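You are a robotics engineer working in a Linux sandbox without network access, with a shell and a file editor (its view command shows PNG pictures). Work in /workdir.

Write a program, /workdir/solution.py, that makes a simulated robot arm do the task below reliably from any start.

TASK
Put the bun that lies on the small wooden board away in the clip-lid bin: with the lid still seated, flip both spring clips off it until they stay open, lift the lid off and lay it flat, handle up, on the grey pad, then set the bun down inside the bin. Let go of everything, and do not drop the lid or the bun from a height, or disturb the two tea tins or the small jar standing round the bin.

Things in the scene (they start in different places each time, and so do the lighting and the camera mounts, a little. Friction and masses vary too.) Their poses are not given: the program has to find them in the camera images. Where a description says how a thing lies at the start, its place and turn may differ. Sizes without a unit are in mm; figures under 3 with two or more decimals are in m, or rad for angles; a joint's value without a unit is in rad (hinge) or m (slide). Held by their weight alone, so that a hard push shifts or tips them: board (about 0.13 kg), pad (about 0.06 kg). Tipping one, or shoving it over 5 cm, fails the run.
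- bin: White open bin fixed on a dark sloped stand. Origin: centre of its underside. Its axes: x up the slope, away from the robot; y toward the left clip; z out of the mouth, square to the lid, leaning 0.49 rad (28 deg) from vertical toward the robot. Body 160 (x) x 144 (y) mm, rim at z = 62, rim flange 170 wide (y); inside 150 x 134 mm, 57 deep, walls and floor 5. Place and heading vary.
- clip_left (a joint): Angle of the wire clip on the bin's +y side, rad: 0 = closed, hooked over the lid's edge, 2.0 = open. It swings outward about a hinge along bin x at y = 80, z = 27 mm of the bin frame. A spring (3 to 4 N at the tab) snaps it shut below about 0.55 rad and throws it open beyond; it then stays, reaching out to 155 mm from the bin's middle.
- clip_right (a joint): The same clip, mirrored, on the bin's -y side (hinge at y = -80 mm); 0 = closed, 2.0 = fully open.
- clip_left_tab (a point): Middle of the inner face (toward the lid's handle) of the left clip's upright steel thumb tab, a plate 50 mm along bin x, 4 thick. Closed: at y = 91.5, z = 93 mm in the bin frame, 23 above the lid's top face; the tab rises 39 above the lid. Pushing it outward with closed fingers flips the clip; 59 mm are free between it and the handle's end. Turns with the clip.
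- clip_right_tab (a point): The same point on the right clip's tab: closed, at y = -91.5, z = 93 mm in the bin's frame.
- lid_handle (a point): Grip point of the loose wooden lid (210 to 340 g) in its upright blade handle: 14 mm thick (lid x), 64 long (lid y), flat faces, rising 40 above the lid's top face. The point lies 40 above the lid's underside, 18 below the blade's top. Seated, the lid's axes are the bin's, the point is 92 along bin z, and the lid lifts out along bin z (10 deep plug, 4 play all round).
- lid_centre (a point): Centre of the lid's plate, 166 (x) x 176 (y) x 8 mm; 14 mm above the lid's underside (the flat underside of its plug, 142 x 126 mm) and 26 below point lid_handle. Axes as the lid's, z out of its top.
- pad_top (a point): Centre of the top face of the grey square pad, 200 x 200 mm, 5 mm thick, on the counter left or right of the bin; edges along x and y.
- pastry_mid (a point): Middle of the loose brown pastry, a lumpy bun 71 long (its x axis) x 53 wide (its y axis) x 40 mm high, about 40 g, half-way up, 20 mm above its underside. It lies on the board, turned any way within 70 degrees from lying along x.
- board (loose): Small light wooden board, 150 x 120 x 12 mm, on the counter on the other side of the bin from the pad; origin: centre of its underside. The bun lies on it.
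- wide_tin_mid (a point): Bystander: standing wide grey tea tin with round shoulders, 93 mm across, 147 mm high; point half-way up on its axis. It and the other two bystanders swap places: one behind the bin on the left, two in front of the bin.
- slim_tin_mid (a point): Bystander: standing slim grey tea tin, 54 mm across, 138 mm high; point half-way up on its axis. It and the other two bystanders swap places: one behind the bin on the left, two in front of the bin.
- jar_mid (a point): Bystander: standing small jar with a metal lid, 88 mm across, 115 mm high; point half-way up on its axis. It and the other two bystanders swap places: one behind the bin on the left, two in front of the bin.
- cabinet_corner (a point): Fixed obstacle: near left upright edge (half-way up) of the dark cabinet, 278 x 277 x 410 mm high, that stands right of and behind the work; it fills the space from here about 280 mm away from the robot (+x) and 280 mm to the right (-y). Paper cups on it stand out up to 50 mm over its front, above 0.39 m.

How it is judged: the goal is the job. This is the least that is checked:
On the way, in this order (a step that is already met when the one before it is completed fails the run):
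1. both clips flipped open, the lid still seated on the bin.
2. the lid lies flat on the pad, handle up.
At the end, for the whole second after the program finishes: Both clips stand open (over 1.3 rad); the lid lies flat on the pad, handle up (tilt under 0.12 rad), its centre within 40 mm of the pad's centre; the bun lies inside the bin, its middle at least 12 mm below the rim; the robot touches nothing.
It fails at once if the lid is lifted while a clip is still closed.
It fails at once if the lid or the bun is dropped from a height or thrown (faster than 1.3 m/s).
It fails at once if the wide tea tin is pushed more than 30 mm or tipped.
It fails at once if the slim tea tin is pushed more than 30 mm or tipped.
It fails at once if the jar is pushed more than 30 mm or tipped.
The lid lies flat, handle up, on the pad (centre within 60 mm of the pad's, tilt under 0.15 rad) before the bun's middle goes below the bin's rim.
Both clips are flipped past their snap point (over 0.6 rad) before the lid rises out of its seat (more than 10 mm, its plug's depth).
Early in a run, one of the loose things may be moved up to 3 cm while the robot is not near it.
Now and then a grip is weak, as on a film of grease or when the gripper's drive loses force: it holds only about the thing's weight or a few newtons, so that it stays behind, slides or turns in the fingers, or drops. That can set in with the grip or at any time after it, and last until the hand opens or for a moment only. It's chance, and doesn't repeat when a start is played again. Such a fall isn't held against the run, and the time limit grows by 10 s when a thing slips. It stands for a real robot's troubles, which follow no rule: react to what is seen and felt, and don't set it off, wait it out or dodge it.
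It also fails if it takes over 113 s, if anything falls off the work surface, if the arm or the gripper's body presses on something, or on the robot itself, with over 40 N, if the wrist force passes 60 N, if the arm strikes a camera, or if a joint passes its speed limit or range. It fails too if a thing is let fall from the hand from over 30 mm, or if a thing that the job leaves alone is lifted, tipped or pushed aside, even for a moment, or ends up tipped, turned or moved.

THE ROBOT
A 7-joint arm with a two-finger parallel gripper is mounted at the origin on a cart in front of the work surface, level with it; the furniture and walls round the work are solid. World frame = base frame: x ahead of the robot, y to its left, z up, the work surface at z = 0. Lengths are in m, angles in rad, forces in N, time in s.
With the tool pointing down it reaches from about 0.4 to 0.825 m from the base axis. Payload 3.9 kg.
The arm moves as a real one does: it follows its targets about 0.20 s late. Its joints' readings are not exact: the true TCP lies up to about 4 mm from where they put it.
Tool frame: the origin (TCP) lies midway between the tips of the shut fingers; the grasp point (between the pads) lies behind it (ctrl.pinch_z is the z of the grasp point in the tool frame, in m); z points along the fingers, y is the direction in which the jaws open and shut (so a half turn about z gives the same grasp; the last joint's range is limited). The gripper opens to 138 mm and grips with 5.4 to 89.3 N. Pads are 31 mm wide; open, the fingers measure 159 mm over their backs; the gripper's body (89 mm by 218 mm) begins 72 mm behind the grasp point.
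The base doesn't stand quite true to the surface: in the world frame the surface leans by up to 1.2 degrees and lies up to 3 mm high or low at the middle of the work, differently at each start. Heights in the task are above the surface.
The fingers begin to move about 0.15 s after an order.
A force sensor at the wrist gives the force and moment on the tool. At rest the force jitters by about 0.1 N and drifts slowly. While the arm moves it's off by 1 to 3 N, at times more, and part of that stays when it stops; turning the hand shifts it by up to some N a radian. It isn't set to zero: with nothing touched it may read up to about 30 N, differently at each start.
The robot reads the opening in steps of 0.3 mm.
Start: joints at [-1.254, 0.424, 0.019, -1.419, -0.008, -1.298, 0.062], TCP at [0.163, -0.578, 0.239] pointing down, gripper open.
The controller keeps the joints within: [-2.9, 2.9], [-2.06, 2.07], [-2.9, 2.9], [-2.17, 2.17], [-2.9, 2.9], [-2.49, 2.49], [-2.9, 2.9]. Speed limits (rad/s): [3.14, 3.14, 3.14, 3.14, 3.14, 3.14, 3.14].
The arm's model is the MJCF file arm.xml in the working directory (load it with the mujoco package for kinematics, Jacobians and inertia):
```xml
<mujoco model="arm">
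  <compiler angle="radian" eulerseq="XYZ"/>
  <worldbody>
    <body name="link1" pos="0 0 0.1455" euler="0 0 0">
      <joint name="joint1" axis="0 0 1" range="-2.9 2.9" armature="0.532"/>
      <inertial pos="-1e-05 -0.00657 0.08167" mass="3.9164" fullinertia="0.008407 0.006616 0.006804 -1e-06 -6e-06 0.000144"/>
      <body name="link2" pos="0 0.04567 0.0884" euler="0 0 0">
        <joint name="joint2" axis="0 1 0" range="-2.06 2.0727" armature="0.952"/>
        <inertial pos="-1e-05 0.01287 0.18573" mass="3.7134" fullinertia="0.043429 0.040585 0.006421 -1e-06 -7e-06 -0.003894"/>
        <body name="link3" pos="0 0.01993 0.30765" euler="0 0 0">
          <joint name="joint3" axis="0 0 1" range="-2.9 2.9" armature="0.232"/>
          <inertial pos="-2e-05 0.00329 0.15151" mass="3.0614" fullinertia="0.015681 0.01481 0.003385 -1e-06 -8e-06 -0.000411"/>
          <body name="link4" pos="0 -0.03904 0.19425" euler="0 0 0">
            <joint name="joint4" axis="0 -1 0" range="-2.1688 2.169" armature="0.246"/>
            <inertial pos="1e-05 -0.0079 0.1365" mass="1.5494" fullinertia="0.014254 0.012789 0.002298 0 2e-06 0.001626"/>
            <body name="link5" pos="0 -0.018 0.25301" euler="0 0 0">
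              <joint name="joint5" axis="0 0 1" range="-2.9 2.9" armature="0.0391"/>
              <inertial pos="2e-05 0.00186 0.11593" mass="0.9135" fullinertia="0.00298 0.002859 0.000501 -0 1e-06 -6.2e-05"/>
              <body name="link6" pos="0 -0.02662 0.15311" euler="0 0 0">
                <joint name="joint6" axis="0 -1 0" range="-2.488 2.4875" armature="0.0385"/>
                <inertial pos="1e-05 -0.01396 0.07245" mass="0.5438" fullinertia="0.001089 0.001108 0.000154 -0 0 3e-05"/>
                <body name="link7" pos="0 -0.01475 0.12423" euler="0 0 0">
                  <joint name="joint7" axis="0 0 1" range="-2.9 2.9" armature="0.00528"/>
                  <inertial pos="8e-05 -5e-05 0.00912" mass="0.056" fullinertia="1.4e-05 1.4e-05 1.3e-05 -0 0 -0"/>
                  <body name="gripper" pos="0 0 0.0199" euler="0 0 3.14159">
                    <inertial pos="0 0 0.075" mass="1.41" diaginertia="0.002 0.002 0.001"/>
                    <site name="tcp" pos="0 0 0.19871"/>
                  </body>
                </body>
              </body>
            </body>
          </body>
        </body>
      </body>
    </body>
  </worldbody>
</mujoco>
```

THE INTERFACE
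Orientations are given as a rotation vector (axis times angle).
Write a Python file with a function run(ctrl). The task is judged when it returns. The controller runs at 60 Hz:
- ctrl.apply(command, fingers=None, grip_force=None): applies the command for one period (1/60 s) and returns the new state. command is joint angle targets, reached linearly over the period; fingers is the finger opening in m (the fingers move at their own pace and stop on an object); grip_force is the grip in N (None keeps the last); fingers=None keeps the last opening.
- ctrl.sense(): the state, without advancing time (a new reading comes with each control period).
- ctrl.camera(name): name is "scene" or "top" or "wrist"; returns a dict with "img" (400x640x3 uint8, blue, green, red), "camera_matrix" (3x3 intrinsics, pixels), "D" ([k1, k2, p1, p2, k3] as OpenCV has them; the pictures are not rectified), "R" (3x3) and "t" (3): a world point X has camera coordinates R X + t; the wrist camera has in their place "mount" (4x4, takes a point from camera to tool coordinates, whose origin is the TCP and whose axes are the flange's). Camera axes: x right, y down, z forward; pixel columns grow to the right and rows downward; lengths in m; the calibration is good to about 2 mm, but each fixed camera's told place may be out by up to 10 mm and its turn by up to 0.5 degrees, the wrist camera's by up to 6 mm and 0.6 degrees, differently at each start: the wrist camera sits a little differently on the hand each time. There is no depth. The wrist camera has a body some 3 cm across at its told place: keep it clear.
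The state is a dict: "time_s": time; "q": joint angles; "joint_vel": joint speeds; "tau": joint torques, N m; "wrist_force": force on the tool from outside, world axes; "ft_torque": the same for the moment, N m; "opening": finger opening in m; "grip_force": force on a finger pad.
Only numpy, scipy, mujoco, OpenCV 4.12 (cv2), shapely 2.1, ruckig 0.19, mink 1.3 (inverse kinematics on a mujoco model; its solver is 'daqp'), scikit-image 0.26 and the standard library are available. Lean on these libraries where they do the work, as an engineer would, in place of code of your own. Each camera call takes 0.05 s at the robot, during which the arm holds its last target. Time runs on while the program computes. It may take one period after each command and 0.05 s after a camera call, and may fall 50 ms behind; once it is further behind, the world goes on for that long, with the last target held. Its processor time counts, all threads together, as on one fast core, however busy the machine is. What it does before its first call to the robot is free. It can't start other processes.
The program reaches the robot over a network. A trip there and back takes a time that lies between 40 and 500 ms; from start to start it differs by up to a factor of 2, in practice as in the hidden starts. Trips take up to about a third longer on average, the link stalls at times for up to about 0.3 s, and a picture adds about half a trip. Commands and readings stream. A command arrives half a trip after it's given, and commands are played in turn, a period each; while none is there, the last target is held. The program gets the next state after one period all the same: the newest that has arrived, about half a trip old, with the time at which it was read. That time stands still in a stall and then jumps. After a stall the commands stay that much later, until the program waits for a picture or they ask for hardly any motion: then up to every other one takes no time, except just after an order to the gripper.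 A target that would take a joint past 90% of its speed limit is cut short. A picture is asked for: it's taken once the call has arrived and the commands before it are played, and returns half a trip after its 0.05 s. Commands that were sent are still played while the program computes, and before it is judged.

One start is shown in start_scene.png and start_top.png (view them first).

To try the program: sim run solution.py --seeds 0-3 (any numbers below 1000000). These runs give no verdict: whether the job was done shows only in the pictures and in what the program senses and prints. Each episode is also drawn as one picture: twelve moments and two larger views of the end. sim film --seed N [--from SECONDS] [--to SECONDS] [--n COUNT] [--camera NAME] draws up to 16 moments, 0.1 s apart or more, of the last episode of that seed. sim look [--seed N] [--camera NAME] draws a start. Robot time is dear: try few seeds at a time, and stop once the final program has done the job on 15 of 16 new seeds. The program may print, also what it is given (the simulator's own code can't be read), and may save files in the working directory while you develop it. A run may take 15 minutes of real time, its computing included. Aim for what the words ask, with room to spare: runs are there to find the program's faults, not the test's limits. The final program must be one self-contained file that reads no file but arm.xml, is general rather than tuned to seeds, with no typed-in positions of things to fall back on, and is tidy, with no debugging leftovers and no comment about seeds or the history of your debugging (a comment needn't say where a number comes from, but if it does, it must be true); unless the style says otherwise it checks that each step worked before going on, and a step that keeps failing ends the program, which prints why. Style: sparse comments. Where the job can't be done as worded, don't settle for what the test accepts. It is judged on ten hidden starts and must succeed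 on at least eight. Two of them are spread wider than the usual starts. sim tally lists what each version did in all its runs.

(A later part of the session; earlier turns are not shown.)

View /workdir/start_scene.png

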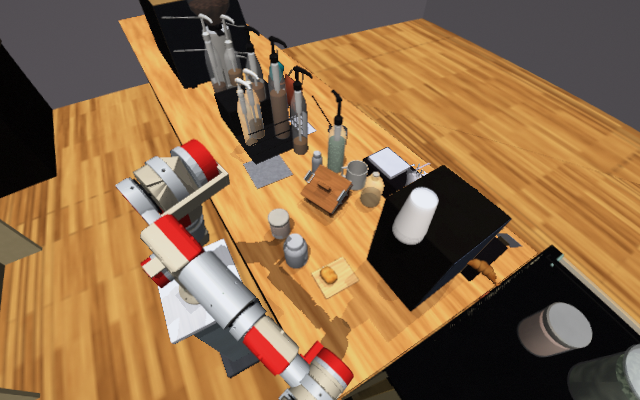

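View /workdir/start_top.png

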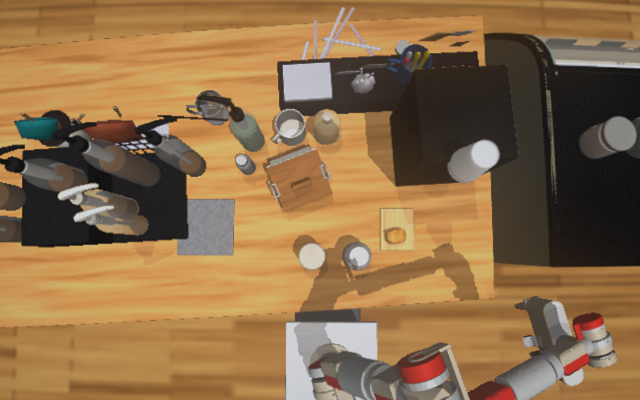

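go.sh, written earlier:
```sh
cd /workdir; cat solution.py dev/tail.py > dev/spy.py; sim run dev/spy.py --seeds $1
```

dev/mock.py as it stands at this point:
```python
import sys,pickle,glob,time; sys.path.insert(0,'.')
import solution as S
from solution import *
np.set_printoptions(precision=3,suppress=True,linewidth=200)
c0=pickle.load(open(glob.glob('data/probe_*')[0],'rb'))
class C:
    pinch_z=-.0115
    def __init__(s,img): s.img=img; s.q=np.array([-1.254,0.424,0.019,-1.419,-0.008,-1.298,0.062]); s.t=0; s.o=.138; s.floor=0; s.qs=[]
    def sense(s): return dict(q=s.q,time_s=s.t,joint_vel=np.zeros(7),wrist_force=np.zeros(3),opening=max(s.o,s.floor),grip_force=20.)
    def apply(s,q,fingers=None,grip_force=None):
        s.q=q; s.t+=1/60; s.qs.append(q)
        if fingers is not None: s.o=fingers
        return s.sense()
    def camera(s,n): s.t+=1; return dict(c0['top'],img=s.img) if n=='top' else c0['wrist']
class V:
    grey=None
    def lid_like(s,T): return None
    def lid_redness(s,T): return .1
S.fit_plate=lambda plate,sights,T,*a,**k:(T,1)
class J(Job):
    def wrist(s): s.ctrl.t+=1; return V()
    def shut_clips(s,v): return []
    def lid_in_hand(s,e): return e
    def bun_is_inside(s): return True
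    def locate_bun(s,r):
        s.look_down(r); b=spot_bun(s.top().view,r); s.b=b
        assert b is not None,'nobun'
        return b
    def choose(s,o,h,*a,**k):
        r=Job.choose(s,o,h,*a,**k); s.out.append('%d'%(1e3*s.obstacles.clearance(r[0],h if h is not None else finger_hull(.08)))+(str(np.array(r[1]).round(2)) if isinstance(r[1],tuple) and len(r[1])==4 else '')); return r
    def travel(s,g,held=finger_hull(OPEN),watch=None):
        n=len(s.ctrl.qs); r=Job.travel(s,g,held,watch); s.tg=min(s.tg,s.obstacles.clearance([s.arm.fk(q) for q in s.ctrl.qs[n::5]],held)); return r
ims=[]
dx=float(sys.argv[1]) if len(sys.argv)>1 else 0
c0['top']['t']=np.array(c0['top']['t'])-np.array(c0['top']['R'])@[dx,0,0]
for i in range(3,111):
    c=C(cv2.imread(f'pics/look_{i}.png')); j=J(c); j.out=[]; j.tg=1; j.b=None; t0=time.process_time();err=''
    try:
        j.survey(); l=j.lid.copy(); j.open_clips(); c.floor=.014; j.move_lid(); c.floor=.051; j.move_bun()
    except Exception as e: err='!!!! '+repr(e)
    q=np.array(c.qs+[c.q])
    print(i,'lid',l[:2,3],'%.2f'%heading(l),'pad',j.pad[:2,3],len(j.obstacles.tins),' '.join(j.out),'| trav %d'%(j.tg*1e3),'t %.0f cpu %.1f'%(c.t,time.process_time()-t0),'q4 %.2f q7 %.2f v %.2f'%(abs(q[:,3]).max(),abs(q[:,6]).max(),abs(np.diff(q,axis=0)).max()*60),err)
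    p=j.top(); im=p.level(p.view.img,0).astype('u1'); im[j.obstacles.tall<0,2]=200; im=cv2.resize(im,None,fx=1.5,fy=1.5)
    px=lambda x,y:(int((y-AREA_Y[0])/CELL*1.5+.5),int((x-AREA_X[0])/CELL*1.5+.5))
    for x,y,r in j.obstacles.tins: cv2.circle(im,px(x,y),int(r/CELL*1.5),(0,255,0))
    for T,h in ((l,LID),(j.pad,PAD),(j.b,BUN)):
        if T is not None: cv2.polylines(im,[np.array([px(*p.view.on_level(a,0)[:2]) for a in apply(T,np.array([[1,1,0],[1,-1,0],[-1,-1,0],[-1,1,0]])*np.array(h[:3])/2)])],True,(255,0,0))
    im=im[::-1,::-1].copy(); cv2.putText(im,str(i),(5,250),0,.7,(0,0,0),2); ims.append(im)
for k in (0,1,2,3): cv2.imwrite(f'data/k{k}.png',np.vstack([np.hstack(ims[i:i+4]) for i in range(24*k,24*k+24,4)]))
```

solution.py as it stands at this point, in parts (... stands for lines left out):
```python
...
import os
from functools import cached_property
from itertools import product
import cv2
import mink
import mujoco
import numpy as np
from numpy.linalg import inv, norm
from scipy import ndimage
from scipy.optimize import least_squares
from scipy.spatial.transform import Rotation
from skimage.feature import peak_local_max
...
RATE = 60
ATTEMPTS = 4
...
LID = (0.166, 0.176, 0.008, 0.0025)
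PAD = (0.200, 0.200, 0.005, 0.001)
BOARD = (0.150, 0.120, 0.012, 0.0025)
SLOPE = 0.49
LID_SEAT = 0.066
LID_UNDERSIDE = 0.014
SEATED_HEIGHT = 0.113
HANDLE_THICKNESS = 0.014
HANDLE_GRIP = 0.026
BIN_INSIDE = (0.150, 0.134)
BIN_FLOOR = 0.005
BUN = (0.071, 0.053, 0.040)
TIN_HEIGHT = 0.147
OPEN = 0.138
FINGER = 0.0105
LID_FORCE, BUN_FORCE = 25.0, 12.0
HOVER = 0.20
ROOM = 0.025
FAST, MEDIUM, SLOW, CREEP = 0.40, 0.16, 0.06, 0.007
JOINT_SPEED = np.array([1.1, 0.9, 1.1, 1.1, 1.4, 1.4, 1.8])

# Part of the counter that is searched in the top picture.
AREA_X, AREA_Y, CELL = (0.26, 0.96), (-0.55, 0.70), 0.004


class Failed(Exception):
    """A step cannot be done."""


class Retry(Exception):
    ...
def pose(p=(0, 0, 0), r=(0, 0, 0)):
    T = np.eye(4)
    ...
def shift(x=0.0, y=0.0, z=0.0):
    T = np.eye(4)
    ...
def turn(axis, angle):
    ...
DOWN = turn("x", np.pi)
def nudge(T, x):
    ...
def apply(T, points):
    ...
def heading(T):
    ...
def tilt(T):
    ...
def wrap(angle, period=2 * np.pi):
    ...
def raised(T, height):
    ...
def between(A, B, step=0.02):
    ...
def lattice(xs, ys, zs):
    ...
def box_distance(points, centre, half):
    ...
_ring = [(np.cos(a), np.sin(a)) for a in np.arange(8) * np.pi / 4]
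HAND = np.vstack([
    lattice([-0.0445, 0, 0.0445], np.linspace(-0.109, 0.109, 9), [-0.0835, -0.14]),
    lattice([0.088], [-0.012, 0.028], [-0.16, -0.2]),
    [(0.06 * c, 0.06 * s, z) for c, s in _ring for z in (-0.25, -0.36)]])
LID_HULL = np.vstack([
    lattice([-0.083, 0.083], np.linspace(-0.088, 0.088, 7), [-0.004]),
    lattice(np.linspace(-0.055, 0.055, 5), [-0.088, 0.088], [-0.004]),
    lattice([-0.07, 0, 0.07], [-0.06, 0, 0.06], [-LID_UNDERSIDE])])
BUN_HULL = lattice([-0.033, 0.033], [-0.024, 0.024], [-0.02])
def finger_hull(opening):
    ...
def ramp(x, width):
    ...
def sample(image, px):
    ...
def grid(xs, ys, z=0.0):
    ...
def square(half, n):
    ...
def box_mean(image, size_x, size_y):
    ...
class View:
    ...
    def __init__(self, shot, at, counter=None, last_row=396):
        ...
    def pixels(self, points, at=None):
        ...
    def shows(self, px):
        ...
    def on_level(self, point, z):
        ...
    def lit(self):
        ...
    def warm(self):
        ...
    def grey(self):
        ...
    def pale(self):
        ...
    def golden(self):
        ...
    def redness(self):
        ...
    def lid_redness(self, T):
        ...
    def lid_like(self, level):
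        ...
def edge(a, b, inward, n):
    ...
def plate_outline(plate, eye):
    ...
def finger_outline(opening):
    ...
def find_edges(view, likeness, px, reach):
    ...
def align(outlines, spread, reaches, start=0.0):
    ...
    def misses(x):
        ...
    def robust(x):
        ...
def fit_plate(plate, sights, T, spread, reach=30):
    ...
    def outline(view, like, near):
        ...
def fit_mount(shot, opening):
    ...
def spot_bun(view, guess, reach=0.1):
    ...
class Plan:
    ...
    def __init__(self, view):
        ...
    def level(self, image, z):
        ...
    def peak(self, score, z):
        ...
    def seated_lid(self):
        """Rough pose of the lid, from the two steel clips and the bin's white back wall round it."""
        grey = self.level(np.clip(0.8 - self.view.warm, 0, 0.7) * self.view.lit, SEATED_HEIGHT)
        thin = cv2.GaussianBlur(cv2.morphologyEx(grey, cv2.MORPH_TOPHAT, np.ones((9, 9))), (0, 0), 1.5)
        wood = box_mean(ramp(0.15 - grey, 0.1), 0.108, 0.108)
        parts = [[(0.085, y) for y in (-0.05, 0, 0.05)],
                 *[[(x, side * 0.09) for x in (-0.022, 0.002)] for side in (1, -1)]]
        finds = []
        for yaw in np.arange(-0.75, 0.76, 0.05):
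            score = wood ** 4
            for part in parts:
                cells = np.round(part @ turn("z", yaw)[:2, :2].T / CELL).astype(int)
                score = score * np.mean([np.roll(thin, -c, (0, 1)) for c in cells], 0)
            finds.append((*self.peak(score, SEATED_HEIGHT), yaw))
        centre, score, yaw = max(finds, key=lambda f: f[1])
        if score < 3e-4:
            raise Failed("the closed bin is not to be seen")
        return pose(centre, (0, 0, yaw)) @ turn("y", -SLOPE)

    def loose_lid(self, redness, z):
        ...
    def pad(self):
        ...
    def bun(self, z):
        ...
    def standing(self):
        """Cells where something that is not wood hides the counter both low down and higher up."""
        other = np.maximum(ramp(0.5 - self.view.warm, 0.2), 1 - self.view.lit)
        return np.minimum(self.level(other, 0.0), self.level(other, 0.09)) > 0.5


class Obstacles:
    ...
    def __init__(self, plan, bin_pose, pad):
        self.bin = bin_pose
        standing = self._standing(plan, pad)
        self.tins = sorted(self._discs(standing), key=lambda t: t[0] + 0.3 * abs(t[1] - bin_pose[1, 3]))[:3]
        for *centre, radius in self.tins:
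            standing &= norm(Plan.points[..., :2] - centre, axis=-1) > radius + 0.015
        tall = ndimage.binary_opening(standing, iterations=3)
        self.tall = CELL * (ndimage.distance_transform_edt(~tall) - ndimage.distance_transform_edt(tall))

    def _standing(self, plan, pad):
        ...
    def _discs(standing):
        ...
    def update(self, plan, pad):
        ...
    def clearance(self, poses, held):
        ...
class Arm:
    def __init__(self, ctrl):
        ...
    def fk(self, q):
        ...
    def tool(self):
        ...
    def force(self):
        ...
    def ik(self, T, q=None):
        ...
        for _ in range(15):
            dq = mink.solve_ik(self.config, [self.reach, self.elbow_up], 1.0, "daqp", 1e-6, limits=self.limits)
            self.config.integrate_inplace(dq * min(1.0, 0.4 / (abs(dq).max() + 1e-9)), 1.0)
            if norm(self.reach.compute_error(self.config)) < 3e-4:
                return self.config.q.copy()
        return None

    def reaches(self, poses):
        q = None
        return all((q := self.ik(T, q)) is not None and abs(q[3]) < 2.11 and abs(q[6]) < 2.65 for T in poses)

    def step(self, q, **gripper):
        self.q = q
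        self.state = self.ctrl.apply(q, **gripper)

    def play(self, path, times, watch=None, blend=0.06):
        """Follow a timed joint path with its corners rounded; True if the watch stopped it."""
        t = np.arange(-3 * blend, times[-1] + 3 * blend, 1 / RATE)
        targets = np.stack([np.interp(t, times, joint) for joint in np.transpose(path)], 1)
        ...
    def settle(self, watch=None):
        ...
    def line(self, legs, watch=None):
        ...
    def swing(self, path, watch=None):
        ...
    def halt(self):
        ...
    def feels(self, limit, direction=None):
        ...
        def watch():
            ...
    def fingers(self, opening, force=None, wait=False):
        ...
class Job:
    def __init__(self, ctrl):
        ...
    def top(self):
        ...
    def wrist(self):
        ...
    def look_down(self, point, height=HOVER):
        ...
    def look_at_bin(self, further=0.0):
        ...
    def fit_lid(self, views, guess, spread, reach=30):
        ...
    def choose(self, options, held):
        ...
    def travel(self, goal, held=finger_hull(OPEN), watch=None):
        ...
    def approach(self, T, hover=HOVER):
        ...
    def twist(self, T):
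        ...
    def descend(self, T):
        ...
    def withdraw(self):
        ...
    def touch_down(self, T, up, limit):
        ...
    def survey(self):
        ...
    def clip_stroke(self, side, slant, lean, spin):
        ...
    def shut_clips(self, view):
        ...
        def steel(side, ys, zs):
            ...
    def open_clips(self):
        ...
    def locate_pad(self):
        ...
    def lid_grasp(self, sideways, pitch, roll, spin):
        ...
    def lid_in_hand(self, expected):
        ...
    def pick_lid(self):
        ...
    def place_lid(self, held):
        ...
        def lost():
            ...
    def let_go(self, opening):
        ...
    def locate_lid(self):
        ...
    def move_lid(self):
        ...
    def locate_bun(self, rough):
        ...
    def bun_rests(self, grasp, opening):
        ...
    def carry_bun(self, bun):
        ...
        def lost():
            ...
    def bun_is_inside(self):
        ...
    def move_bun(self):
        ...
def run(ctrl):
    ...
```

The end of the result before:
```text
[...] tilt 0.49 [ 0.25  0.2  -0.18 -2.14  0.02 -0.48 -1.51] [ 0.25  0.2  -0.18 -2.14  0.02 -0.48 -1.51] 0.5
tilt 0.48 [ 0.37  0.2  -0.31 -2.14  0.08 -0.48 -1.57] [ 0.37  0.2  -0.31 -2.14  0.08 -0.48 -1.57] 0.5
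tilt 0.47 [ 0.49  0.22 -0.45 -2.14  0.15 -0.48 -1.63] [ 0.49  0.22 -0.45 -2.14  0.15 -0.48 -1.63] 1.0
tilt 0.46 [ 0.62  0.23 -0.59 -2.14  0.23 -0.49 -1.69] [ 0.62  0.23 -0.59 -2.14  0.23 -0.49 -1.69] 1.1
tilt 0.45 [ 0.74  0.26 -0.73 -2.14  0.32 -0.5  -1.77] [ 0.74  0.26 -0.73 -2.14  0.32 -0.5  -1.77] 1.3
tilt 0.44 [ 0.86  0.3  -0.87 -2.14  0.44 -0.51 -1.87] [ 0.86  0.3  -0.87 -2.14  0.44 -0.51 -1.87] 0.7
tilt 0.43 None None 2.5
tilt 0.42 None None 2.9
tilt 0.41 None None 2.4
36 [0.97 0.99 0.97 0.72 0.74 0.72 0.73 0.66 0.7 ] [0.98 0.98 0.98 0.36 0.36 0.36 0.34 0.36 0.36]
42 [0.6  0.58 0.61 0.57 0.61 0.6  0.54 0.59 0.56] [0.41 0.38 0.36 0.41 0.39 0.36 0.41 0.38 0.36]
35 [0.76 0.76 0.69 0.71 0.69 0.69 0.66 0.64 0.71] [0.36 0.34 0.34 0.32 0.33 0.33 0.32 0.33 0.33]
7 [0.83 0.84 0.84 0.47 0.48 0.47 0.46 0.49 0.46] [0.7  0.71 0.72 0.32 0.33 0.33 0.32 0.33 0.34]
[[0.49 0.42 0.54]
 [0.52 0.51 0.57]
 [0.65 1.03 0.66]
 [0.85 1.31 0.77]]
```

```bash
cd /workdir; cat > dev/ed.py <<'E'
s=open('/workdir/solution.py').read()
def rep(a,b,new):
    global s
    i=s.index(a); j=s.index(b,i); s=s[:i]+new+s[j:]
def sub(a,b):
    global s
    assert a in s,a
    s=s.replace(a,b)
def save(): open('/workdir/solution.py','w').write(s)
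E
python - <<'E'
exec(open('dev/ed.py').read())
rep("    def reaches(","    def step(",'''    def reaches(self, poses):
        """Whether the arm gets through the poses with some travel to spare and its wrist bent."""
        q = None
        return all((q := self.ik(T, q)) is not None and (abs(q[[2, 4, 6]]) < (0.6, 1.4, 2.65)).all() and q[5] < -0.2
                   for T in poses)

''')
rep("        other = np.maximum(ramp(0.5","        return np.minimum(self.level(other",'''        dim = (self.view.light < 0.45 * self.view.counter["light"]) & (self.view.warm < 0.85)
        dark = ndimage.binary_propagation(self.view.lit < 0.5, mask=dim)
        other = np.maximum(ramp(0.5 - self.view.warm, 0.2), dark)
''')
sub("(0.26, 0.96), (-0.55","(0.212, 0.96), (-0.55")
sub('''sorted(self._discs(standing), key=lambda t: t[0] + 0.3 * abs(t[1] - bin_pose[1, 3]))[:3]''','''sorted((t for t in self._discs(standing) if abs(t[1] - bin_pose[1, 3]) < 0.4),
                           key=lambda t: t[0] + 0.3 * abs(t[1] - bin_pose[1, 3]))[:3]''')
sub("score < 3e-4","score < 0.003")
sub("[[(0.085, y)","[[(0.092, y)")
sub("for x in (-0.022, 0.002)","for x in (-0.016, 0.008)")
save()
E
python - <<'E'
import re
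s=open('/workdir/dev/mock.py').read()
s=s.replace("S.fit_plate=lambda plate,sights,T,*a,**k:(T,1)","FP=S.fit_plate\nS.fit_plate=lambda plate,sights,T,*a,**k:(T,1) if sights[0][1] is None else FP(plate,sights,T,*a,**k)").replace("'q4 %.2f","'q3 %.2f").replace("q[:,3]","q[:,2]")
open('/workdir/dev/mock.py','w').write(s)
E
(python dev/mock.py -0.04 > data/mock1.txt &  python dev/mock.py 0.04 > data/mock2.txt & wait); python dev/mock.py > data/mock.txt;  for f in data/mock*.txt; do echo $f; grep -E '!!!|^[a-z]|trav (-|[0-9] )| -?[0-9]\[| -[0-9]+ |\] [0-24-9] ' $f; done; sed -i "s/^    def choose(s,o,h/    def choose(s,o,h/" dev/mock.py
```

```bash
cd /workdir; sh dev/go.sh 37,59,80,107
```

```text
data/mock.txt
17 lid [0.649 0.01 ] -0.12 pad [ 0.52  -0.334] 3 93 25 93 29 25[0.   0.   0.   1.57] 26 29 74 63 33 | trav 7 t 59 cpu 0.4 q3 0.02 q7 2.20 v 1.80 
24 lid [ 0.539 -0.023] -0.32 pad [ 0.368 -0.386] 3 81 40 81 145 8[0.   0.   0.   1.57] 107 145 69 28 18 | trav 22 t 57 cpu 0.5 q3 0.57 q7 1.23 v 1.40 
39 lid [0.579 0.08 ] 0.11 pad [0.436 0.438] 3 121 82 121 28 14[ 0.01  0.    0.   -1.57] 3 52 53 53 33 | trav 3 t 58 cpu 0.4 q3 0.02 q7 2.41 v 1.80 
56 lid [0.629 0.017] -0.20 pad [ 0.48  -0.378] 3 98 58 98 45 55[0.   0.   0.   1.57] 45 45 72 22 33 | trav 4 t 58 cpu 0.6 q3 0.02 q7 1.29 v 1.40 
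76 lid [0.624 0.013] 0.12 pad [0.524 0.358] 3 57 44 57 74 51[ 0.    0.    0.   -1.57] 44 74 50 24 26 | trav -3 t 59 cpu 0.6 q3 0.02 q7 2.13 v 1.80 
79 lid [ 0.642 -0.042] 0.26 pad [0.512 0.278] 3 55 9 55 102 52[ 0.    0.    0.   -1.57] 60 102 36 27 38 | trav 7 t 59 cpu 0.5 q3 0.02 q7 2.32 v 1.80 
108 lid [0.605 0.116] 0.21 pad [0.428 0.466] 3 117 73 117 42 23[ 0.    0.16  0.   -1.57] -16 30 60 52 33 | trav -16 t 58 cpu 0.4 q3 0.02 q7 2.44 v 1.80 
data/mock1.txt
17 lid [0.609 0.01 ] -0.12 pad [ 0.48  -0.334] 3 93 25 93 29 25[0.   0.   0.   1.57] 26 29 74 63 33 | trav 1 t 60 cpu 0.6 q3 0.13 q7 2.24 v 1.80 
39 lid [0.539 0.08 ] 0.11 pad [0.396 0.438] 3 121 82 121 28 14[ 0.01  0.    0.   -1.57] 4 52 53 53 33 | trav 4 t 57 cpu 0.5 q3 0.47 q7 1.99 v 1.80 
56 lid [0.589 0.017] -0.20 pad [ 0.44  -0.378] 3 98 58 98 45 55[0.   0.   0.   1.57] 45 45 72 22 33 | trav 2 t 58 cpu 0.6 q3 0.02 q7 1.28 v 1.40 
76 lid [0.584 0.013] 0.12 pad [0.484 0.358] 3 57 44 57 74 51[ 0.    0.    0.   -1.57] 44 74 50 24 26 | trav -4 t 59 cpu 0.5 q3 0.02 q7 2.16 v 1.80 
79 lid [ 0.602 -0.042] 0.26 pad [0.472 0.278] 3 55 9 55 102 52[ 0.    0.    0.   -1.57] 60 102 36 27 38 | trav 8 t 59 cpu 0.6 q3 0.02 q7 2.35 v 1.80 
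89 lid [0.425 0.015] 0.12 pad [ 0.308 -0.314] 3 103 59 103 86 18[0.01 0.16 0.3  1.57] 60 86 146 95 | trav 28 t 50 cpu 0.9 q3 0.53 q7 2.59 v 1.80 !!!! Failed('the next pose is out of reach')
104 lid [0.43  0.031] 0.29 pad [0.308 0.398] 3 93 56 93 69 16[-0.01  0.16  0.15 -1.57] 44 69 56 40 | trav 31 t 49 cpu 0.5 q3 0.54 q7 1.89 v 1.78 !!!! Failed('the next pose is out of reach')
108 lid [0.565 0.116] 0.21 pad [0.388 0.466] 3 117 73 117 42 23[ 0.    0.16  0.   -1.57] -16 30 60 52 33 | trav -16 t 58 cpu 0.8 q3 0.02 q7 2.50 v 1.80 
data/mock2.txt
4 lid [0.643 0.025] 0.08 pad [ 0.536 -0.278] 3 25 -9 25 29 -2[ 0.01  0.   -0.3   1.57] 58 29 41 39 | trav -89 t 49 cpu 0.9 q3 0.02 q7 2.13 v 1.80 !!!! Failed('there is no room for the hand')
7 lid [0.646 0.12 ] -0.12 pad [ 0.516 -0.222] 3 -8 -13 -8 37 -5[ 0.01  0.08 -0.3   1.57] 59 37 45 48 -3 | trav -86 t 59 cpu 1.0 q3 0.02 q7 2.45 v 1.80 
9 lid [0.596 0.107] 0.25 pad [ 0.46  -0.274] 3 49 13 49 90 7[ 0.01  0.16 -0.15  1.57] 52 90 27 31 -23 | trav -86 t 57 cpu 0.9 q3 0.02 q7 1.57 v 1.40 
10 lid [0.679 0.038] 0.19 pad [ 0.488 -0.29 ] 3 39 18 39 61 15[ 0.01  0.08 -0.3   1.57] 90 61 26 36 3 | trav -66 t 60 cpu 1.0 q3 0.02 q7 2.28 v 1.80 
13 lid [0.524 0.096] -0.29 pad [ 0.388 -0.294] 3 8 -2 8 59 71[0.   0.   0.   1.57] 59 59 77 71 33 | trav -91 t 59 cpu 0.9 q3 0.54 q7 2.21 v 1.80 
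17 lid [0.689 0.01 ] -0.12 pad [ 0.56  -0.334] 3 38 26 38 29 19[-0.01  0.16  0.3   1.57] 30 29 46 63 -23 | trav -44 t 60 cpu 0.9 q3 0.02 q7 2.31 v 1.80 
20 lid [0.659 0.059] -0.34 pad [ 0.528 -0.318] 3 24 0 24 26 12[0.   0.   0.   1.57] 26 26 58 38 38 | trav 4 t 58 cpu 0.8 q3 0.02 q7 1.47 v 1.80 
22 lid [ 0.594 -0.022] -0.34 pad [ 0.436 -0.326] 3 26 -9 26 89 | trav -14 t 21 cpu 0.6 q3 0.02 q7 0.58 v 1.07 !!!! Failed('there is no room for the hand')
23 lid [0.608 0.014] 0.12 pad [0.46  0.382] 3 -15 | trav -26 t 6 cpu 0.4 q3 0.02 q7 0.06 v 0.74 !!!! Failed('there is no room for the hand')
24 lid [ 0.579 -0.023] -0.32 pad [ 0.408 -0.386] 3 -10 | trav -10 t 6 cpu 0.4 q3 0.02 q7 0.34 v 0.70 !!!! Failed('there is no room for the hand')
25 lid [ 0.569 -0.079] -0.00 pad [ 0.436 -0.362] 3 0 -18 0 128 13[ 0.    0.16  0.15 -1.57] 99 128 102 95 -12 | trav -70 t 56 cpu 0.9 q3 0.02 q7 1.44 v 1.80 
26 lid [ 0.548 -0.004] -0.12 pad [ 0.448 -0.286] 3 -6 | trav -12 t 6 cpu 0.4 q3 0.02 q7 0.18 v 0.72 !!!! Failed('there is no room for the hand')
27 lid [0.564 0.055] 0.17 pad [0.424 0.402] 3 -5 | trav -28 t 6 cpu 0.3 q3 0.02 q7 0.06 v 0.70 !!!! Failed('there is no room for the hand')
29 lid [0.685 0.096] -0.35 pad [0.512 0.402] 3 11 3 11 41 22[0.01 0.   0.   1.57] 35 41 22 31 38 | trav 8 t 59 cpu 0.7 q3 0.02 q7 2.62 v 1.80 
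31 lid [0.649 0.037] 0.06 pad [ 0.528 -0.242] 3 -7 | trav -11 t 6 cpu 0.3 q3 0.02 q7 0.06 v 0.72 !!!! Failed('there is no room for the hand')
33 lid [0.606 0.152] -0.14 pad [ 0.488 -0.174] 3 84 36 84 62 21[0.   0.16 0.   1.57] 43 62 38 21 15 | trav 7 t 59 cpu 0.7 q3 0.02 q7 2.07 v 1.80 
34 lid [0.647 0.061] -0.19 pad [0.492 0.382] 3 89 31 89 27 21[ 0.    0.    0.15 -1.57] 25 27 48 43 38 | trav 7 t 59 cpu 0.6 q3 0.02 q7 2.17 v 1.80 
36 lid [0.653 0.081] 0.35 pad [0.54  0.454] 3 88 63 88 36 23[ 0.01  0.    0.   -1.57] 21 21 48 50 38 | trav -2 t 59 cpu 0.7 q3 0.02 q7 1.73 v 1.80 
38 lid [0.639 0.079] 0.13 pad [0.476 0.39 ] 3 15 -12 15 30 -10[-0.01  0.16  0.3  -1.57] 34 30 29 36 | trav -68 t 49 cpu 0.7 q3 0.02 q7 2.03 v 1.80 !!!! Failed('there is no room for the hand')
39 lid [0.619 0.08 ] 0.11 pad [0.476 0.438] 3 35 32 35 28 14[ 0.    0.   -0.15  1.57] 23 52 27 45 28 | trav -90 t 59 cpu 0.7 q3 0.02 q7 2.23 v 1.80 
41 lid [ 0.574 -0.038] -0.37 pad [ 0.384 -0.386] 3 -10 -23 -10 114 | trav -15 t 21 cpu 0.5 q3 0.02 q7 0.73 v 1.08 !!!! Failed('there is no room for the hand')
43 lid [0.533 0.005] 0.12 pad [0.36  0.354] 3 3 | trav 3 t 6 cpu 0.3 q3 0.02 q7 0.07 v 0.77 !!!! Failed('there is no room for the hand')
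49 lid [ 0.551 -0.077] 0.17 pad [ 0.404 -0.402] 3 37 -5 37 145 21[ 0.    0.16  0.   -1.57] 107 145 53 48 27 | trav -74 t 59 cpu 0.7 q3 0.02 q7 1.56 v 1.80 
50 lid [0.616 0.097] 0.07 pad [ 0.48  -0.234] 3 -1 -8 -1 29 20[ 0.    0.16 -0.15  1.57] 30 29 35 43 21 | trav -94 t 58 cpu 0.8 q3 0.02 q7 2.26 v 1.80 
51 lid [0.58  0.013] 0.36 pad [0.42  0.322] 3 -22 | trav -45 t 6 cpu 0.3 q3 0.02 q7 0.28 v 0.69 !!!! Failed('there is no room for the hand')
52 lid [ 0.546 -0.021] -0.25 pad [0.38  0.334] 3 -8 -22 -8 55 -10[ 0.01  0.    0.15 -1.57] 54 55 53 42 -17 | trav -89 t 58 cpu 0.5 q3 0.32 q7 1.94 v 1.80 
53 lid [0.647 0.022] -0.38 pad [0.48  0.358] 3 12 9 12 66 23[ 0.    0.16  0.   -1.57] 72 66 43 54 31 | trav -1 t 60 cpu 0.5 q3 0.02 q7 2.58 v 1.80 
54 lid [0.647 0.022] -0.38 pad [0.548 0.334] 3  | trav 1000 t 2 cpu 0.2 q3 0.02 q7 0.06 v 0.00 !!!! Failed('there is no room for the hand')
56 lid [0.669 0.017] -0.20 pad [ 0.52  -0.378] 3 64 39 64 45 55[0.   0.   0.   1.57] 45 45 72 22 29 | trav 6 t 59 cpu 0.6 q3 0.02 q7 1.49 v 1.80 
57 lid [0.647 0.042] 0.19 pad [0.488 0.41 ] 3 86 28 86 68 24[-0.01  0.    0.   -1.57] 30 68 53 | trav 23 t 44 cpu 0.6 q3 0.15 q7 2.31 v 1.80 !!!! AssertionError('nobun')
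59 lid [0.616 0.11 ] -0.26 pad [ 0.476 -0.218] 3 17 -22 17 41 18[ 0.01  0.   -0.3   1.57] 63 41 43 26 25 | trav -83 t 57 cpu 0.7 q3 0.02 q7 1.01 v 1.80 
62 lid [0.656 0.02 ] 0.18 pad [ 0.536 -0.322] 3 63 23 63 37 24[ 0.    0.   -0.3   1.57] 64 37 33 23 -10 | trav -70 t 58 cpu 0.7 q3 0.02 q7 1.45 v 1.80 
68 lid [0.656 0.009] -0.16 pad [0.508 0.386] 3 29 5 29 56 20[-0.01  0.16  0.3  -1.57] 27 56 42 56 | trav -80 t 50 cpu 0.8 q3 0.02 q7 2.00 v 1.80 !!!! Failed('there is no room for the hand')
71 lid [ 0.57  -0.013] 0.34 pad [ 0.42  -0.358] 3 -7 | trav -7 t 5 cpu 0.3 q3 0.02 q7 0.38 v 0.71 !!!! Failed('there is no room for the hand')
72 lid [0.65  0.118] 0.10 pad [0.536 0.43 ] 3 43 15 43 28 13[ 0.    0.16 -0.15  1.57] 19 28 58 61 -2 | trav -53 t 59 cpu 0.8 q3 0.02 q7 2.20 v 1.80 
74 lid [0.602 0.055] 0.38 pad [0.48  0.438] 3 -1 | trav -34 t 6 cpu 0.3 q3 0.02 q7 0.24 v 0.68 !!!! Failed('there is no room for the hand')
76 lid [0.664 0.013] 0.12 pad [0.564 0.358] 3 25 27 25 34 37[ 0.    0.    0.15 -1.57] 23 34 50 24 26 | trav -31 t 59 cpu 0.8 q3 0.02 q7 2.08 v 1.80 
79 lid [ 0.682 -0.042] 0.26 pad [0.552 0.278] 3 55 9 55 48 52[ 0.    0.    0.   -1.57] 40 48 77 | trav -60 t 45 cpu 0.6 q3 0.42 q7 2.28 v 1.80 !!!! AssertionError('nobun')
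87 lid [0.685 0.054] -0.14 pad [0.544 0.414] 3 35 8 35 53 18[ 0.01  0.08 -0.3  -1.57] 27 53 25 31 26 | trav -53 t 60 cpu 0.7 q3 0.02 q7 2.57 v 1.80 
88 lid [0.582 0.039] -0.03 pad [ 0.412 -0.334] 3 0 | trav 0 t 6 cpu 0.3 q3 0.02 q7 0.15 v 0.70 !!!! Failed('there is no room for the hand')
89 lid [0.505 0.015] 0.12 pad [ 0.384 -0.314] 3 3 | trav -20 t 6 cpu 0.3 q3 0.02 q7 0.06 v 0.77 !!!! Failed('there is no room for the hand')
91 lid [0.552 0.05 ] -0.09 pad [ 0.432 -0.29 ] 3 -4 | trav -4 t 6 cpu 0.2 q3 0.02 q7 0.25 v 0.73 !!!! Failed('there is no room for the hand')
92 lid [ 0.662 -0.   ] -0.18 pad [0.532 0.306] 3 34 0 34 26 -3[-0.01  0.    0.3  -1.57] 33 26 28 25 | trav -71 t 50 cpu 0.4 q3 0.02 q7 1.97 v 1.80 !!!! Failed('there is no room for the hand')
96 lid [0.615 0.049] -0.11 pad [ 0.464 -0.326] 3 11 -20 11 97 1[-0.01  0.    0.3  -1.57] 90 97 86 95 | trav -31 t 49 cpu 0.4 q3 0.02 q7 1.53 v 1.80 !!!! Failed('there is no room for the hand')
97 lid [0.679 0.015] -0.03 pad [ 0.5   -0.346] 3 24 -13 24 52 16[ 0.01  0.   -0.3   1.57] 82 52 32 43 | trav -82 t 51 cpu 0.4 q3 0.02 q7 1.89 v 1.80 !!!! Failed('there is no room for the hand')
102 lid [0.629 0.01 ] 0.06 pad [ 0.468 -0.286] 3 4 -17 4 63 27[-0.01  0.    0.3  -1.57] 90 63 58 79 | trav -40 t 49 cpu 0.5 q3 0.02 q7 1.32 v 1.80 !!!! Failed('there is no room for the hand')
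106 lid [0.67  0.007] 0.04 pad [ 0.548 -0.382] 3 97 25 97 30 23[0.01 0.   0.   1.57] 51 30 41 50 33 | trav 7 t 59 cpu 0.4 q3 0.02 q7 2.12 v 1.80 
108 lid [0.645 0.116] 0.21 pad [0.468 0.466] 3 22 -5 22 42 -8[ 0.01  0.   -0.3   1.57] -11 66 60 52 | trav -71 t 50 cpu 0.4 q3 0.02 q7 2.05 v 1.80 !!!! Failed('there is no room for the hand')
109 lid [ 0.554 -0.041] -0.12 pad [0.396 0.29 ] 3 -2 -22 -2 38 | trav -56 t 21 cpu 0.3 q3 0.02 q7 0.70 v 0.78 !!!! Failed('there is no room for the hand')
```

```text
seed 37: ran (60.27 s, 0.41 s of it while the program computed)
  peaks (forces smoothed over 0.04 s; joint_speed as a share of its limit): {'wrist_N': 19.09, 'joint_speed': 0.39}
  printed:
    0.5 fit_mount 1.00
    0.5 fit_plate 0.166 [603.2  77.5 112.5] [ 0.056 -0.487  0.167] m=0.74
    0.7 choose gap 0.108 n=6 
    4.7 fit_plate 0.166 [600.4  77.1 106.6] [ 0.046 -0.488  0.164] m=0.78
    4.7 choose gap 0.064 n=18 
    15.0 choose gap 0.105 n=6 
    16.9 shut_clips []
    16.9 choose gap 0.027 n=20 
    19.8 fit_plate 0.2 [403.9 370.5  -6.9] [-0.007 -0.002 -0.002] m=1.00
    20.1 choose gap 0.023 n=90 [ 0.     0.16   0.3   -1.571]
    23.4 fit_plate 0.166 [600.6  77.5 106.8] [ 0.03  -0.486  0.161] m=0.84
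    27.6 fit_plate 0.166 [585.9  76.7 123.1] [ 0.004 -0.328  0.157] m=0.88
    27.6 lid_in_hand [ 0.1  0.9 -0.8] [-0.014 -0.003 -0.002]
    27.6 choose gap 0.034 n=60 
    32.2 fit_plate 0.166 [403.9 370.7  37.9] [-0.004  0.     1.567] m=0.98
    32.2 lid_in_hand [0.  0.  0.2] [ 0.    -0.005 -0.001]
    34.9 touch_down off 0.8
    36.7 choose gap 0.039 n=20 
    38.9 fit_plate 0.166 [404.7 371.1   9.3] [-0.015  0.01   1.564] m=0.90
    39.2 choose gap 0.034 n=20 
    42.7 spot_bun [ 455. -276.   32.] [0.    0.    0.457]
    42.7 fit_plate 0.15 [ 455.1 -277.4    1.6] [-0.002  0.004 -0.004] m=0.99
    42.7 choose gap 0.045 n=60 
    48.2 choose gap 0.034 n=72 
    55.0 touch_down off -7.0
    57.3 choose gap 0.105 n=6 
    58.8 spot_bun [588.   76.1  61. ] [0.    0.    0.237]
    58.8 bun_is_inside True
    Done: the clips are open, the lid is on the pad and the bun is in the bin.
    /workdir/data/run_216576_0647.pkl
seed 59: ran (67.61 s, 0.33 s of it while the program computed)
  peaks (forces smoothed over 0.04 s; joint_speed as a share of its limit): {'wrist_N': 10.89, 'joint_speed': 0.58}
  printed:
    0.6 fit_mount 1.00
    0.6 fit_plate 0.166 [486.4  31.2 112.1] [-0.026 -0.489 -0.09 ] m=0.72
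    0.8 choose gap 0.152 n=6 
    5.0 fit_plate 0.166 [492.5  42.  109.5] [-0.027 -0.492 -0.095] m=0.82
    5.0 choose gap 0.081 n=18 
    15.4 choose gap 0.152 n=6 
    17.8 shut_clips []
    17.8 choose gap 0.102 n=20 
    21.9 fit_plate 0.2 [ 370.1 -337.7    6.4] [-0.006 -0.001 -0.003] m=1.00
    22.3 choose gap 0.081 n=90 [0.    0.08  0.3   1.571]
    26.0 fit_plate 0.166 [493.1  41.  111. ] [-0.031 -0.493 -0.095] m=0.91
    30.9 fit_plate 0.166 [479.9  42.4 127.4] [-0.033 -0.409 -0.098] m=0.98
    30.9 lid_in_hand [-0.1  0.2 -1.2] [-0.006  0.001 -0.   ]
    30.9 choose gap 0.052 n=60 
    35.9 fit_plate 0.166 [ 370.4 -337.2   51.2] [-0.015 -0.006 -0.006] m=0.90
    35.9 lid_in_hand [0.1 0.4 0.1] [-0.01  -0.005 -0.003]
    38.6 touch_down off 1.9
    40.5 choose gap 0.099 n=20 
    43.3 fit_plate 0.166 [ 369.8 -337.3   22.5] [-0.013 -0.007  0.001] m=1.00
    43.7 choose gap 0.063 n=20 
    48.0 spot_bun [320.9 377.2  32. ] [0.    0.    1.507]
    48.0 fit_plate 0.15 [319.7 364.6  -5.7] [ 0.     0.002 -0.004] m=0.95
    48.0 choose gap 0.027 n=60 
    54.3 choose gap 0.027 n=72 
    61.4 touch_down off -5.9
    63.8 choose gap 0.152 n=6 
    66.0 spot_bun [479.5  43.9  63.9] [ 0.     0.    -0.194]
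    66.0 bun_is_inside True
    Done: the clips are open, the lid is on the pad and the bun is in the bin.
    /workdir/data/run_216583_0379.pkl
seed 80: ran (62.36 s, 0.35 s of it while the program computed)
  peaks (forces smoothed over 0.04 s; joint_speed as a share of its limit): {'wrist_N': 40.79, 'joint_speed': 0.54}
  printed:
    0.8 fit_mount 1.00
    0.8 fit_plate 0.166 [527.7  62.6 112.9] [ 0.003 -0.49   0.084] m=0.76
    0.9 choose gap 0.090 n=6 
    4.6 fit_plate 0.166 [530.2  59.4 106.6] [ 0.016 -0.5    0.066] m=0.82
    4.6 choose gap 0.045 n=18 
    14.9 choose gap 0.085 n=6 
    17.0 shut_clips []
    17.1 choose gap 0.091 n=20 
    19.8 fit_plate 0.2 [ 351.4 -232.7   -8.7] [ 0.007 -0.008 -0.006] m=1.00
    20.2 choose gap 0.014 n=90 [0.    0.16  0.    1.571]
    22.9 fit_plate 0.166 [531.3  58.3 106.5] [ 0.022 -0.5    0.067] m=0.98
    27.3 fit_plate 0.166 [515.7  56.4 122.6] [ 0.02  -0.333  0.07 ] m=0.96
    27.3 lid_in_hand [ 0.3 -0.4 -0.4] [0.004 0.004 0.001]
    27.3 choose gap 0.088 n=60 
    32.1 fit_plate 0.166 [ 351.4 -232.7   35. ] [ 0.015 -0.008 -0.005] m=1.00
    32.1 lid_in_hand [-0.1 -0.1 -0.8] [ 0.008  0.    -0.   ]
    35.1 touch_down off 0.3
    37.0 choose gap 0.112 n=20 
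    39.8 fit_plate 0.166 [ 350.6 -231.5    8. ] [ 0.019 -0.014 -0.008] m=1.00
    40.2 choose gap 0.030 n=20 
    43.9 spot_bun [380.1 424.1  32. ] [ 0.     0.    -0.484]
    43.9 fit_plate 0.15 [386.6 423.2   2.6] [-0.001 -0.003 -0.004] m=0.98
    43.9 choose gap 0.028 n=60 
    49.5 choose gap 0.022 n=66 
    56.4 touch_down off -4.8
    58.8 choose gap 0.085 n=6 
    60.8 spot_bun [517.7  59.9  61.1] [ 0.     0.    -0.031]
    60.8 bun_is_inside True
    Done: the clips are open, the lid is on the pad and the bun is in the bin.
    /workdir/data/run_216579_0027.pkl
seed 107: ran (68.39 s, 0.36 s of it while the program computed)
  peaks (forces smoothed over 0.04 s; joint_speed as a share of its limit): {'wrist_N': 30.11, 'joint_speed': 0.58}
  printed:
    1.0 fit_mount 1.00
    1.0 fit_plate 0.166 [601.2 101.2 113.1] [ 0.051 -0.488  0.188] m=0.80
    1.1 choose gap 0.117 n=6 
    5.3 fit_plate 0.166 [604.2 114.3 107.6] [ 0.052 -0.492  0.182] m=0.81
    5.3 choose gap 0.072 n=18 
    15.7 choose gap 0.114 n=6 
    17.9 shut_clips []
    17.9 choose gap 0.039 n=20 
    20.6 fit_plate 0.2 [419.1 449.7  -1.4] [-0.001  0.001 -0.002] m=0.75
    21.3 choose gap 0.025 n=90 [ 0.     0.16  -0.3   -1.571]
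    24.6 fit_plate 0.166 [604.6 113.2 107.2] [ 0.052 -0.492  0.189] m=0.93
    29.3 fit_plate 0.166 [589.8 111.  123.8] [ 0.027 -0.329  0.192] m=1.00
    29.3 lid_in_hand [ 0.3  0.4 -0.3] [-0.009  0.002  0.   ]
    29.3 choose gap 0.009 n=60 
    34.3 fit_plate 0.166 [406.9 425.6  42.9] [ 0.002 -0.008  1.569] m=1.00
    34.3 lid_in_hand [-0.1  0.2 -0.3] [-0.005 -0.007  0.001]
    37.6 touch_down off -0.2
    39.8 choose gap 0.034 n=20 
    43.4 fit_plate 0.166 [409.2 427.1  16.8] [-0.004 -0.018  1.566] m=1.00
    43.9 choose gap 0.061 n=20 
    48.8 spot_bun [ 432.6 -242.9   32. ] [0.    0.    1.475]
    48.8 fit_plate 0.15 [ 436.1 -235.2   -0.8] [ 0.001  0.003 -0.004] m=0.97
    48.8 choose gap 0.047 n=60 
    55.1 choose gap 0.034 n=72 
    62.5 touch_down off -7.5
    65.0 choose gap 0.114 n=6 
    66.8 spot_bun [590.9 115.4  62. ] [0.   0.   0.25]
    66.8 bun_is_inside True
    Done: the clips are open, the lid is on the pad and the bun is in the bin.
    /workdir/data/run_216581_0023.pkl
seed 37 drawn, picture: /workdir/pics/film_10_37.png
seed 59 drawn, picture: /workdir/pics/film_10_59.png
seed 80 drawn, picture: /workdir/pics/film_10_80.png
seed 107 drawn, picture: /workdir/pics/film_10_107.png
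4 run
```

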